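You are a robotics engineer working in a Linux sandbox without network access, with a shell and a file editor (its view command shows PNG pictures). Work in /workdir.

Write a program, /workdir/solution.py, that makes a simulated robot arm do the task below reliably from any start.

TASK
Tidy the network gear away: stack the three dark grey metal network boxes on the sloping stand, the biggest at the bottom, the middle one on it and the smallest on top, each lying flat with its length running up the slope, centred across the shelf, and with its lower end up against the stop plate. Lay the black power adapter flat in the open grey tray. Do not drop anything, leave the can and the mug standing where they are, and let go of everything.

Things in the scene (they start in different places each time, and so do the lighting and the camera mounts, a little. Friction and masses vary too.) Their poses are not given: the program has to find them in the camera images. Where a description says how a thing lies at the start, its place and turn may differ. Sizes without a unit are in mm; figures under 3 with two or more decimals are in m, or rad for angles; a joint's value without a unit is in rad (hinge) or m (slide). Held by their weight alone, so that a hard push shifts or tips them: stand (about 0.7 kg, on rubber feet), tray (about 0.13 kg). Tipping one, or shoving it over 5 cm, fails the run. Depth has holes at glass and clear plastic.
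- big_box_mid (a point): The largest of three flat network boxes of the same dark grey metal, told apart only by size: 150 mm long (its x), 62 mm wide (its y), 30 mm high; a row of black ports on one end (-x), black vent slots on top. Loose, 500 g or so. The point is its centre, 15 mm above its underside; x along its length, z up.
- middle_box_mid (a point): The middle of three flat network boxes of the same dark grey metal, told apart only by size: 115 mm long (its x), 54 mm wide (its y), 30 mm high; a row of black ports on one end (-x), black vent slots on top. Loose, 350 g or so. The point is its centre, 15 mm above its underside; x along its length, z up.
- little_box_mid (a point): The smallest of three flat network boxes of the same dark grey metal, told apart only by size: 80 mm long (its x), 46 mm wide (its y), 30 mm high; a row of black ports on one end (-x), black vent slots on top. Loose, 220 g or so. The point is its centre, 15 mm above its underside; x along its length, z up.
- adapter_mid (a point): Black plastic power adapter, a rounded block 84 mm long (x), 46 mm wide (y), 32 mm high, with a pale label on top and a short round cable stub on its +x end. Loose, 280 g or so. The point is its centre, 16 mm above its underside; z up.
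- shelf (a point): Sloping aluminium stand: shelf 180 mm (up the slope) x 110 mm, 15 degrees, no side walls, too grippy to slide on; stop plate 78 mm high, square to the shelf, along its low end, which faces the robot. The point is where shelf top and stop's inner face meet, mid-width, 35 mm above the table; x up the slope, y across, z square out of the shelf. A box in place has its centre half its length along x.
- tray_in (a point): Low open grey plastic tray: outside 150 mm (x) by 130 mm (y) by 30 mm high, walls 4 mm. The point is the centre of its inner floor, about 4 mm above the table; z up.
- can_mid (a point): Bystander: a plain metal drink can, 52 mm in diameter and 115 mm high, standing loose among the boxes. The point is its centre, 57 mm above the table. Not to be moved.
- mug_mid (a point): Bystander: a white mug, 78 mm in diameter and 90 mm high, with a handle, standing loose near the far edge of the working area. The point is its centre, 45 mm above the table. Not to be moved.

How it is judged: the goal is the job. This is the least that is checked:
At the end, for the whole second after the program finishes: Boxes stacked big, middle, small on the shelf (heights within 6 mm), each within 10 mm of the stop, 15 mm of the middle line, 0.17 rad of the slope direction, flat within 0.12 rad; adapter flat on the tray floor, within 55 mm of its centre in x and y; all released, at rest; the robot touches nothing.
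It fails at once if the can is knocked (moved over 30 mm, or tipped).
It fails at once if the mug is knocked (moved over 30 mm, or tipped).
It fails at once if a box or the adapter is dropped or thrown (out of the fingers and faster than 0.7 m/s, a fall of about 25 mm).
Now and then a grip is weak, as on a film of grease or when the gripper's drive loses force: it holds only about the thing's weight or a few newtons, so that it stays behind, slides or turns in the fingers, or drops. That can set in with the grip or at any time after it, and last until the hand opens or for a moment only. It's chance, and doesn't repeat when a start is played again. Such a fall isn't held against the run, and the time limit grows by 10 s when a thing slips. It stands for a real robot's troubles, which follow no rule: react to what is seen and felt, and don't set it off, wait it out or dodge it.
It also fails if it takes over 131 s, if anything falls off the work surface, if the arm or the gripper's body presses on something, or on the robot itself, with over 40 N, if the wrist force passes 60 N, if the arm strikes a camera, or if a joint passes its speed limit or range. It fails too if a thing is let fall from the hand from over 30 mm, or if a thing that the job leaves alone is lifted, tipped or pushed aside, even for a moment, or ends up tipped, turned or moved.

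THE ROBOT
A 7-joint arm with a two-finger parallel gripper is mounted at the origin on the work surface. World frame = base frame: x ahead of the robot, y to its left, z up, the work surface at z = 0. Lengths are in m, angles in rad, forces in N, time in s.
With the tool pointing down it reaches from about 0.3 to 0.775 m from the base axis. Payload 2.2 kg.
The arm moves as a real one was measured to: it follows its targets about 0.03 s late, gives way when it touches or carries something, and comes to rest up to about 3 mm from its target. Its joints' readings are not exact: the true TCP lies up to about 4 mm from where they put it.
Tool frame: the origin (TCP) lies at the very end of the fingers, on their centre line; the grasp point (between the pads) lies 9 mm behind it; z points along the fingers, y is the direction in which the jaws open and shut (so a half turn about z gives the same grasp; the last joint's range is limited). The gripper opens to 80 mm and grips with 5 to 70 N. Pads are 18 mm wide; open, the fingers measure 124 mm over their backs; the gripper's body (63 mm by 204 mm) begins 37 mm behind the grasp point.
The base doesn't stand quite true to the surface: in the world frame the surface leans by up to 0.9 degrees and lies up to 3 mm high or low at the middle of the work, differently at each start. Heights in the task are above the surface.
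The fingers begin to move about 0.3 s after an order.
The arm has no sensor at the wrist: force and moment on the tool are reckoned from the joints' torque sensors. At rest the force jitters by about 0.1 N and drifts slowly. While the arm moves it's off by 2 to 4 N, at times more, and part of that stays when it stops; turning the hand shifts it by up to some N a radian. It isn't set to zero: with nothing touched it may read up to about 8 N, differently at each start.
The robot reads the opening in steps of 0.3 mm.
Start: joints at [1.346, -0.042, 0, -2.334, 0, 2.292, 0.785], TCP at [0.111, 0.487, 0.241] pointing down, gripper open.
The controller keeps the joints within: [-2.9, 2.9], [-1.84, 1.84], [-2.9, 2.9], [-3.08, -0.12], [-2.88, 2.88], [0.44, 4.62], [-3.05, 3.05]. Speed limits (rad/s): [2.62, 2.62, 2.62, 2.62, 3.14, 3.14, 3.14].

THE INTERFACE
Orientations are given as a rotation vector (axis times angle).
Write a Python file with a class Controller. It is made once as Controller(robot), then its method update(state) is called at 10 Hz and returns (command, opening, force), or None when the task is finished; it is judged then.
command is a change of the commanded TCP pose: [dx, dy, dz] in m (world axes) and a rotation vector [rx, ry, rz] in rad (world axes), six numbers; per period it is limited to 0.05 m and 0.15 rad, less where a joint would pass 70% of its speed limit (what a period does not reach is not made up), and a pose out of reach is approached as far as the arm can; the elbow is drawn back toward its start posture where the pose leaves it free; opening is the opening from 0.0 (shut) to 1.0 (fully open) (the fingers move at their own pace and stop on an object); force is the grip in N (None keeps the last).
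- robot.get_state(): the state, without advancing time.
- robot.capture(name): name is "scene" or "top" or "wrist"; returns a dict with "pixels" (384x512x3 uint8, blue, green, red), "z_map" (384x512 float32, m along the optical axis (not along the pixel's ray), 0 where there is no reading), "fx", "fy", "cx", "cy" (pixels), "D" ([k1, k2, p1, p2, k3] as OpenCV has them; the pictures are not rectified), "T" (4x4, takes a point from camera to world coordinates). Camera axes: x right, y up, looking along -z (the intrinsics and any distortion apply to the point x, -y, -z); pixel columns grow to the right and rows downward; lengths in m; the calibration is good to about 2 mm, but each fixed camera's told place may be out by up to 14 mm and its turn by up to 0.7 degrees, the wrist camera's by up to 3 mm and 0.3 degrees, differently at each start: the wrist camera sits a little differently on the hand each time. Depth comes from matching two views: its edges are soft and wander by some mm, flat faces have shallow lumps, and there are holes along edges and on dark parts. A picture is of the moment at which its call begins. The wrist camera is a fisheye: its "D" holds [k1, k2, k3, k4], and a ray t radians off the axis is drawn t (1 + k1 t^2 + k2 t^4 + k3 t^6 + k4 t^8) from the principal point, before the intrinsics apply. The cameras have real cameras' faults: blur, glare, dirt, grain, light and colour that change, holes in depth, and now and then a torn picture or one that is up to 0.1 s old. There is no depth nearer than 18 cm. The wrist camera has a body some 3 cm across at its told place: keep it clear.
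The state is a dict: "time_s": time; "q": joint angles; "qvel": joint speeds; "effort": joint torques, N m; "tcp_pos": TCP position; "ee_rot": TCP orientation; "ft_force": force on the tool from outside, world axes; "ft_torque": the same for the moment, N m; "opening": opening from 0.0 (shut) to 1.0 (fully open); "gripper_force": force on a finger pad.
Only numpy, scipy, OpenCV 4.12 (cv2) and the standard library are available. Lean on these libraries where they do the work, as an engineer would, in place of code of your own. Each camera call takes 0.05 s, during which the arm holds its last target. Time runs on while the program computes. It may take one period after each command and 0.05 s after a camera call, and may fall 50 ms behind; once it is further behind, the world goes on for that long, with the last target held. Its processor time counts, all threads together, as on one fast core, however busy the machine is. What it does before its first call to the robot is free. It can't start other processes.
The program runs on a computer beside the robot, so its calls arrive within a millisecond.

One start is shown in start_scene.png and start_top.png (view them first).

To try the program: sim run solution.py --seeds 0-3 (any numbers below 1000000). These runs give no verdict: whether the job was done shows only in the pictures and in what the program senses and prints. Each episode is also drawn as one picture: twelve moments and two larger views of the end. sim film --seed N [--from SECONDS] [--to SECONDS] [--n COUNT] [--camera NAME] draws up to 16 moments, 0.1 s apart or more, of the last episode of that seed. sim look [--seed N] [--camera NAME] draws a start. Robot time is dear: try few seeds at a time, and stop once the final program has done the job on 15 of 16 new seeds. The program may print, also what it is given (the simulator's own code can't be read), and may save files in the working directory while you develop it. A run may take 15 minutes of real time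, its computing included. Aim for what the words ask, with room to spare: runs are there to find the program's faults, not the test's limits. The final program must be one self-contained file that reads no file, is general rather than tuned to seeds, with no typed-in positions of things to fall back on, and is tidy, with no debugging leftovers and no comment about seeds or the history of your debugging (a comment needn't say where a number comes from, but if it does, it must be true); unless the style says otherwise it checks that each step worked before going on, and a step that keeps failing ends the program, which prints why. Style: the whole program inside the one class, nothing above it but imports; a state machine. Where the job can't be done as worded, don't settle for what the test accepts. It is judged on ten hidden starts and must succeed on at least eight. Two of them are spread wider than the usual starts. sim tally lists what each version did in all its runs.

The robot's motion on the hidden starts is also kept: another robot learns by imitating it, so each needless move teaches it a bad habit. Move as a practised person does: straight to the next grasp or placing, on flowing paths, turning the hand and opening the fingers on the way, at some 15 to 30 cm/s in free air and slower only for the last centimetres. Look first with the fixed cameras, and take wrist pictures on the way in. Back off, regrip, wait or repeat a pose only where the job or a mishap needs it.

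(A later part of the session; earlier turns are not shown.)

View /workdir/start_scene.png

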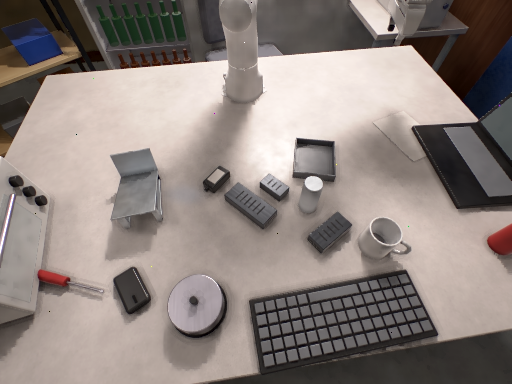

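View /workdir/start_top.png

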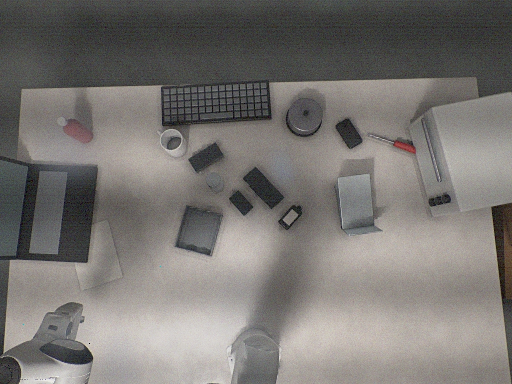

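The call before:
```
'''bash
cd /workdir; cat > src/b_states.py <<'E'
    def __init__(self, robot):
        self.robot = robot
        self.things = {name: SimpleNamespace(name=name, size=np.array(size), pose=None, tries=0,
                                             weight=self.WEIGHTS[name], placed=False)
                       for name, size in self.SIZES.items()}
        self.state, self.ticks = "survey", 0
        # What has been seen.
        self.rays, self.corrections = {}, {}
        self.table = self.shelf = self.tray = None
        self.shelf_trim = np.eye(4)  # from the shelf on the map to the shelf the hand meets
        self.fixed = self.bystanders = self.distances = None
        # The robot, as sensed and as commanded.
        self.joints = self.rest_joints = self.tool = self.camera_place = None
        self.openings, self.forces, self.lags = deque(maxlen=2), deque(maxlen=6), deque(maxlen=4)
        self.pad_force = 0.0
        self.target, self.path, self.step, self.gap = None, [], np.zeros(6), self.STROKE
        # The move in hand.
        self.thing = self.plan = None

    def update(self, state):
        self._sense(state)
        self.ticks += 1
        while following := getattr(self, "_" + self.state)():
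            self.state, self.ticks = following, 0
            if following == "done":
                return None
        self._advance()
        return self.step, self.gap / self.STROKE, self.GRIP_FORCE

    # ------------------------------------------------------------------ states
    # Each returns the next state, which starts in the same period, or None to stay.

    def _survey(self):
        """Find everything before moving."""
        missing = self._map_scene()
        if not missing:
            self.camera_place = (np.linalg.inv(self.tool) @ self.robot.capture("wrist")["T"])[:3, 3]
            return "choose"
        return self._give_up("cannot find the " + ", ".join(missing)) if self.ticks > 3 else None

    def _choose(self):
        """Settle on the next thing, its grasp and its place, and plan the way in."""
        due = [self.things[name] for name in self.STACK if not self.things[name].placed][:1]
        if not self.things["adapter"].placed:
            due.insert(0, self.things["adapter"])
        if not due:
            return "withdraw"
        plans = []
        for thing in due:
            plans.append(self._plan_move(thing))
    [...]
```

```text
seed 3: stopped at 94.35 s: the program stopped with an error, or used up its computing time (94.35 s, 2.85 s of it while the program computed)
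  peaks (forces smoothed over 0.04 s; joint_speed as a share of its limit): {'wrist_N': 8.72, 'joint_speed': 0.7}
  printed:
    Traceback (most recent call last):
      File "/workdir/dev.py", line 1461, in update
    OSError: [Errno 27] File too large
    the adapter slipped out
     0.0 ada c4.0 [20, 6, 0, 10, 0, 0] see[-3.6 9.7 2.3] see[1.9 -0.5 0.6] o45.5 grip[-5.0 -2.5 0.5 0.0 0.0 -0.5] 0.50
         
    5.9 inspect [] [0, 0, 0, 0] adapter [-11.2 495.6 -2.8 1.2 0.2 11.7] [84. 46. 32.]
     5.9 ada c3.2 [30, 6, 0, 0, 0, 0] see[0.4 -0.4 0.0] see[1.0 -0.7 0.1] o45.5 grip[-4.0 1.0 1.5 0.0 0.0 0.0] 0.63
          hold 0.65/0.65 hold 0.55/0.55 touch[-0.5 1.6 4.4]
     12.2 big c1.4 [0, 0, 0, 0, 0, 0] see[-1.3 -0.4 1.9] see[-0.5 -0.6 -0.1] o61.2 grip[-3.5 -1.0 -4.0 0.0 -0.0 1.4] 0.62
          hold 0.56/0.56 shelf[3.9 -6.7 -3.1 1.4] 0.44 touch[-1.5 -0.4 0.4] shelf[-1.0 -0.0 0.3 -0.0] 0.42 REL[0.6 0.1 -2.5 -0.2 0.1 -0.0] 0.53
     20.2 mid c5.6 [0, 6, 0, -20, 0, 10] see[-0.9 -1.7 -1.3] seeFAIL o54.7 grip[-0.5 1.1 -4.0 3.0 0.0 -0.0] 0.68
          hold 0.66/0.66 shelf[-4.4 2.3 1.2 -0.9] 0.40 touch[3.2 -0.2 -4.3] shelf[3.5 -2.2 3.2 0.4] 0.45 REL[-0.8 2.3 -6.2 -0.2 -1.1 -0.5] 0.65
    the little box is not where it was
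     26.6 lit c3.6 [-19, 0, 0, -30, 0, 0] seeFAIL seeFAIL
    31.8 inspect ['big box', 'middle box'] [1, 0, 0, 0] little box [76.7 -517.0 -123.9 5.8 13.9 42.7] [80. 46. 30.]
    32.1 inspect ['big box', 'middle box'] [1, 0, 0, 0] little box [76.8 -516.8 -124.0 6.3 14.1 43.4] [80. 46. 30.]
    32.4 inspect ['big box', 'middle box'] [1, 0, 0, 0] little box [77.2 -517.2 -124.1 5.6 13.6 43.8] [80. 46. 30.]
    32.9 inspect ['big box', 'middle box'] [1, 0, 0, 0] little box [77.0 -517.1 -124.0 6.3 14.1 44.3] [80. 46. 30.]
    35.0 inspect [] [1, 0, 0, 0] little box [74.8 -518.6 -124.3 5.8 15.2 42.8] [80. 46. 30.]
    the middle box is not where it was
     35.0 mid c3.7 [0, 6, 0, -10, 0, 0] PARK seeFAIL seeFAIL
    40.0 inspect [] [1, 0, 0, 0] middle box [-5.0 8.1 0.3 0.5 0.3 0.5] [115.  54.  30.]
    the middle box moved 9 mm in the fingers
     40.0 mid c1.9 [0, 6, 0, 0, 0, 0] PARK see[1.0 -0.8 0.0] see[0.6 0.1 0.0] o53.2 grip[-2.0 -1.0 0.0 0.0 -0.0 -0.5] 0.50
          hold 0.33/0.52 SLIP@44.2[5.5 0.0 -4.1 0.0 -2.3 -0.0] hold 0.65/0.65 touch[-0.5 -0.3 -5.1]
    48.2 inspect [] [1, 0, 0, 0] middle box [-215.4 28.1 -24.7 0.1 15.3 0.9] [115.  54.  30.]
     48.2 big c3.1 [0, 6, 0, 0, 0, 0] see[-6.3 2.4 0.7] see[-0.6 0.3 0.3] o61.2 grip[5.0 0.0 -3.0 0.0 -0.0 1.4] 0.68
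          hold 0.78/0.78 shelf[-0.7 0.8 3.3 0.4] 0.43 touch[0.1 -0.3 -5.6] shelf[-0.4 -0.8 2.2 -0.0] 0.44 REL[0.6 0.1 -2.2 -0.0 0.0 -0.1] 0.61
     54.0 mid c0.0 [0, 0, 0, 0, 0, 0] see[1.6 -1.0 0.6] see[-0.1 -0.3 -0.5] o53.2 grip[-0.5 0.0 -4.0 0.0 -0.0 0.5] 0.53
          hold 0.57/0.57 shelf[-1.0 -2.1 0.3 0.9] 0.43 touch[0.2 -0.3 -3.3] shelf[0.3 2.1 3.0 -0.9] 0.40 REL[0.2 -1.3 -2.5 0.2 1.2 -0.0] 0.65
    the little box is not where it was
     60.0 lit c3.9 [-19, 6, 0, -20, 0, 0] seeFAIL seeFAIL
    64.3 inspect ['big box', 'middle box'] [1, 0, 0, 0] little box [75.4 -518.1 -123.3 6.1 14.1 42.7] [80. 46. 30.]
    64.7 inspect ['big box', 'middle box'] [1, 0, 0, 0] little box [75.1 -518.3 -123.2 5.7 14.0 41.9] [80. 46. 30.]
    65.0 inspect ['middle box'] [1, 0, 0, 0] little box [75.1 -518.4 -123.2 5.8 14.1 41.9] [80. 46. 30.]
    65.3 inspect ['big box', 'middle box'] [1, 0, 0, 0] little box [75.1 -518.2 -123.3 5.9 14.0 42.0] [80. 46. 30.]
    67.5 inspect [] [1, 0, 0, 0] little box [72.4 -519.8 -123.1 6.5 14.3 41.9] [80. 46. 30.]
    the big box is not where it was
     67.5 big c6.8 [-3, 6, 180, 20, 0, 0] PARK seeFAIL seeFAIL
    70.5 inspect [] [1, 0, 0, 0] big box [-113.4 -5.6 -119.1 -0.2 -0.1 0.4] [ 30.  62. 150.]
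     70.5 mid c1.0 [0, 0, 0, 0, 0, 0] PARK see[-6.9 3.4 2.2] see[0.7 -0.5 -0.2] o53.2 grip[3.0 -0.5 -2.5 0.0 -0.0 0.9] 0.57
          hold 0.58/0.58 touch[-0.6 -0.1 -4.7]
    77.4 inspect [] [1, 0, 0, 0] middle box [-213.5 29.1 -24.6 -0.0 15.3 -0.1] [115.  54.  30.]
    the big box is not where it was
     77.4 big c6.2 [-3, 6, 180, 20, 0, 0] PARK seeFAIL seeFAIL
    80.1 inspect [] [1, 1, 0, 0] big box [-5.0 5.7 1.2 0.3 0.5 0.2] [150.  62.  30.]
     80.1 mid c0.0 [0, 0, 0, 0, 0, 0] see[1.3 -0.3 0.5] see[1.1 -0.7 -0.3] o53.2 grip[-1.5 1.0 -3.0 -0.0 -0.0 -1.0] 0.53
          hold 0.57/0.57 shelf[-0.0 -2.3 0.0 0.9] 0.43 touch[-0.1 -0.4 -1.9] shelf[0.0 -0.7 2.1 0.0] 0.36 REL[1.2 0.0 -2.8 -0.1 0.0 -0.1] 0.66
    the little box is not where it was
     86.6 lit c4.1 [-28, 0, 0, -20, 0, 0] seeFAIL seeFAIL
    90.9 inspect ['big box', 'middle box'] [1, 0, 0, 0] little box [66.4 -517.4 -121.0 5.8 14.3 41.8] [80. 46. 30.]
    91.3 inspect ['middle box'] [1, 0, 0, 0] little box [66.8 -517.5 -121.1 5.3 13.9 42.4] [80. 46. 30.]
    91.6 inspect ['big box', 'middle box'] [1, 0, 0, 0] little box [66.6 -517.3 -121.0 5.5 13.9 42.5] [80. 46. 30.]
    92.0 inspect ['middle box'] [1, 0, 0, 0] little box [66.7 -517.4 -121.2 5.6 13.8 41.9] [80. 46. 30.]
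    94.2 inspect [] [1, 0, 0, 0] little box [64.4 -518.5 -121.1 4.1 13.9 40.8] [80. 46. 30.]
    stopping: the middle box failed 6 times
seed 4: ran (33.76 s, 0.56 s of it while the program computed)
  peaks (forces smoothed over 0.04 s; joint_speed as a share of its limit): {'wrist_N': 7.64, 'joint_speed': 0.75}
  printed:
     0.0 ada c0.8 [0, 0, 0, 0, 0, 0] see[3.7 -0.3 -2.8] see[0.9 -1.1 0.3] o45.5 grip[-2.5 -3.5 -1.5 0.0 -0.0 0.0] 0.47
          hold 0.47/0.47 touch[0.4 -0.1 -1.2]
     9.0 big c1.2 [0, 0, 0, 0, 0, 0] see[-0.4 2.7 0.5] see[0.4 0.2 -0.0] o61.2 grip[-4.5 0.0 -4.0 0.0 0.0 0.5] 0.47
          hold 0.56/0.56 shelf[5.3 -2.3 0.6 0.0] 0.53 touch[-1.8 1.3 -2.1] shelf[0.3 -0.0 1.0 -0.0] 0.46 REL[-2.1 -1.7 0.4 -0.5 1.0 0.1] 0.57
     16.5 mid c0.8 [0, 0, 0, -10, 0, 0] see[-0.1 2.0 1.2] see[-0.5 -0.4 -0.6] o53.2 grip[-1.0 2.0 -4.0 -0.0 0.0 -1.9] 0.48
          hold 0.69/0.69 shelf[0.3 0.8 1.0 0.0] 0.48 touch[-0.5 2.1 -1.4] shelf[-0.4 -1.4 2.2 0.4] 0.42 REL[0.0 1.0 -1.8 -0.6 -1.3 0.4] 0.63
     23.9 lit c2.4 [-9, 0, 0, -10, 0, 0] see[-1.7 2.8 2.7] see[-0.5 -0.3 -0.5] o45.5 grip[-3.0 0.0 -2.5 0.0 -0.0 0.5] 0.46
          hold 0.77/0.77 hold 0.63/0.63 shelf[0.0 3.7 -0.0 -1.4] 0.47 touch[-0.6 1.3 -2.4] shelf[0.0 -2.1 2.1 0.9] 0.45 REL[-2.3 3.7 -4.9 -0.7 -1.3 -0.9] 0.62
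    32.2 inspect [] [1, 1, 1, 1] little box [0.8 6.0 -0.3 0.6 -0.4 -1.4] [80. 46. 30.]
seed 5: ran (32.51 s, 1.21 s of it while the program computed)
  peaks (forces smoothed over 0.04 s; joint_speed as a share of its limit): {'wrist_N': 11.0, 'joint_speed': 0.47}
  printed:
     0.0 big c0.6 [0, 0, 0, 0, 0, 0] see[0.1 7.1 2.2] see[0.7 -0.1 0.2] o61.2 grip[-0.5 0.0 -1.5 -0.0 -0.0 0.0] 0.52
          hold 0.70/0.70 shelf[-4.1 -0.8 0.1 -1.4] 0.64 touch[-0.6 -0.1 3.2] shelf[-2.2 -3.0 -2.5 -0.0] 0.48 REL[-1.0 -3.3 -1.7 -0.3 1.1 -0.8] 0.64
     8.6 mid c1.2 [0, 0, 180, 0, 0, 0] see[-0.8 -3.1 -0.4] see[0.4 -0.5 0.2] o53.2 grip[-1.0 -0.0 -4.0 -0.0 -0.0 -0.5] 0.54
          hold 0.65/0.65 shelf[-1.2 -0.0 1.4 -0.0] 0.46 touch[1.4 -0.5 -5.1] shelf[2.5 -0.0 3.5 -0.0] 0.45 REL[1.3 0.5 -2.9 0.1 1.2 -0.1] 0.67
     16.7 lit c0.6 [0, 0, 0, 0, 0, 0] see[-0.5 -1.1 -0.9] see[0.5 -0.1 -0.1] o45.5 grip[-0.0 -4.5 3.0 0.0 -0.0 0.9] 0.55
          hold 0.57/0.57 shelf[-1.7 -0.7 -0.6 0.4] 0.50 touch[1.9 1.0 4.7] shelf[0.9 0.7 -4.4 -0.4] 0.49 REL[1.2 1.5 3.6 0.1 1.2 0.4] 0.64
     22.8 ada c16.3 [-30, 6, 180, 0, 0, -18] see[-2.2 0.2 -1.8] see[0.4 -0.1 0.2] o49.0 grip[4.0 3.0 -2.5 0.0 0.0 -0.0] 0.50
          hold 0.62/0.62 hold 0.46/0.46 touch[-0.8 1.8 -1.0]
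    31.1 inspect [] [1, 1, 1, 1] adapter [-1.7 -4.1 1.4 -1.8 -0.3 2.0] [84. 46. 32.]
seed 6: ran (34.07 s, 0.77 s of it while the program computed)
  peaks (forces smoothed over 0.04 s; joint_speed as a share of its limit): {'wrist_N': 9.48, 'joint_speed': 0.52}
  printed:
     0.0 ada c0.8 [0, 0, 0, 0, 0, 0] see[-3.0 5.6 0.6] see[0.0 -0.5 0.0] o45.5 grip[-4.0 -4.5 3.0 0.0 0.0 -1.4] 0.51
          hold 0.51/0.51 touch[-0.1 -0.0 5.7]
     6.6 big c1.6 [0, 0, 0, 0, 0, 0] see[0.2 -0.3 0.9] see[0.3 0.2 0.1] o61.2 grip[-3.0 -1.0 -3.0 -0.0 0.0 0.0] 0.56
          hold 0.65/0.65 shelf[2.2 -0.8 -1.6 -0.0] 0.31 touch[-0.7 1.9 -0.9] shelf[-0.7 1.4 3.3 -0.4] 0.34 REL[-1.5 1.1 -2.3 0.0 0.9 0.5] 0.51
    the middle box lies askew
     13.6 mid c5.6 [-36, 0, 0, -20, 0, 0] see[0.7 0.3 0.9] see[-0.1 0.5 -0.4] o53.2 grip[-1.5 -1.0 -4.0 -0.0 0.0 -0.0] 0.70
          hold 0.80/0.80 hold 0.79/0.79 shelf[0.0 -0.8 -0.0 -1.4] 0.54 touch[1.0 1.6 -2.1] shelf[-1.0 1.5 0.3 1.4] 0.49 REL[-8.5 0.1 0.7 0.5 0.0 -0.6] 0.65
    21.4 inspect [] [1, 1, 1, 0] middle box [0.9 2.1 1.7 -0.5 0.3 -1.8] [115.  54.  30.]
    the little box is not where it was
     21.4 lit c1.4 [0, 0, 0, 0, 0, 0] seeFAIL seeFAIL
    25.9 inspect [] [1, 1, 1, 0] little box [186.6 237.9 -154.0 8.4 13.6 59.5] [80. 46. 30.]
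     25.9 lit c0.5 [0, 0, 0, 0, 0, 0] see[0.4 0.6 -0.1] see[-0.5 -1.1 0.1] o45.5 grip[0.5 -4.0 4.0 -0.0 0.0 -1.0] 0.42
          hold 0.48/0.48 shelf[-1.0 0.7 0.3 -0.4] 0.35 touch[3.7 1.5 5.8] shelf[1.2 -0.7 -3.4 0.0] 0.35 REL[0.4 2.8 2.5 0.1 1.1 0.7] 0.67
    32.5 inspect [] [1, 1, 1, 1] little box [2.1 8.4 -0.9 1.0 -0.3 1.3] [80. 46. 30.]
seed 3 drawn, picture: /workdir/pics/film_51_3.png
seed 4 drawn, picture: /workdir/pics/film_51_4.png
seed 5 drawn, picture: /workdir/pics/film_51_5.png
seed 6 drawn, picture: /workdir/pics/film_51_6.png
4 run
mv: cannot stat 'data/r.pkl': No such file or directory
```

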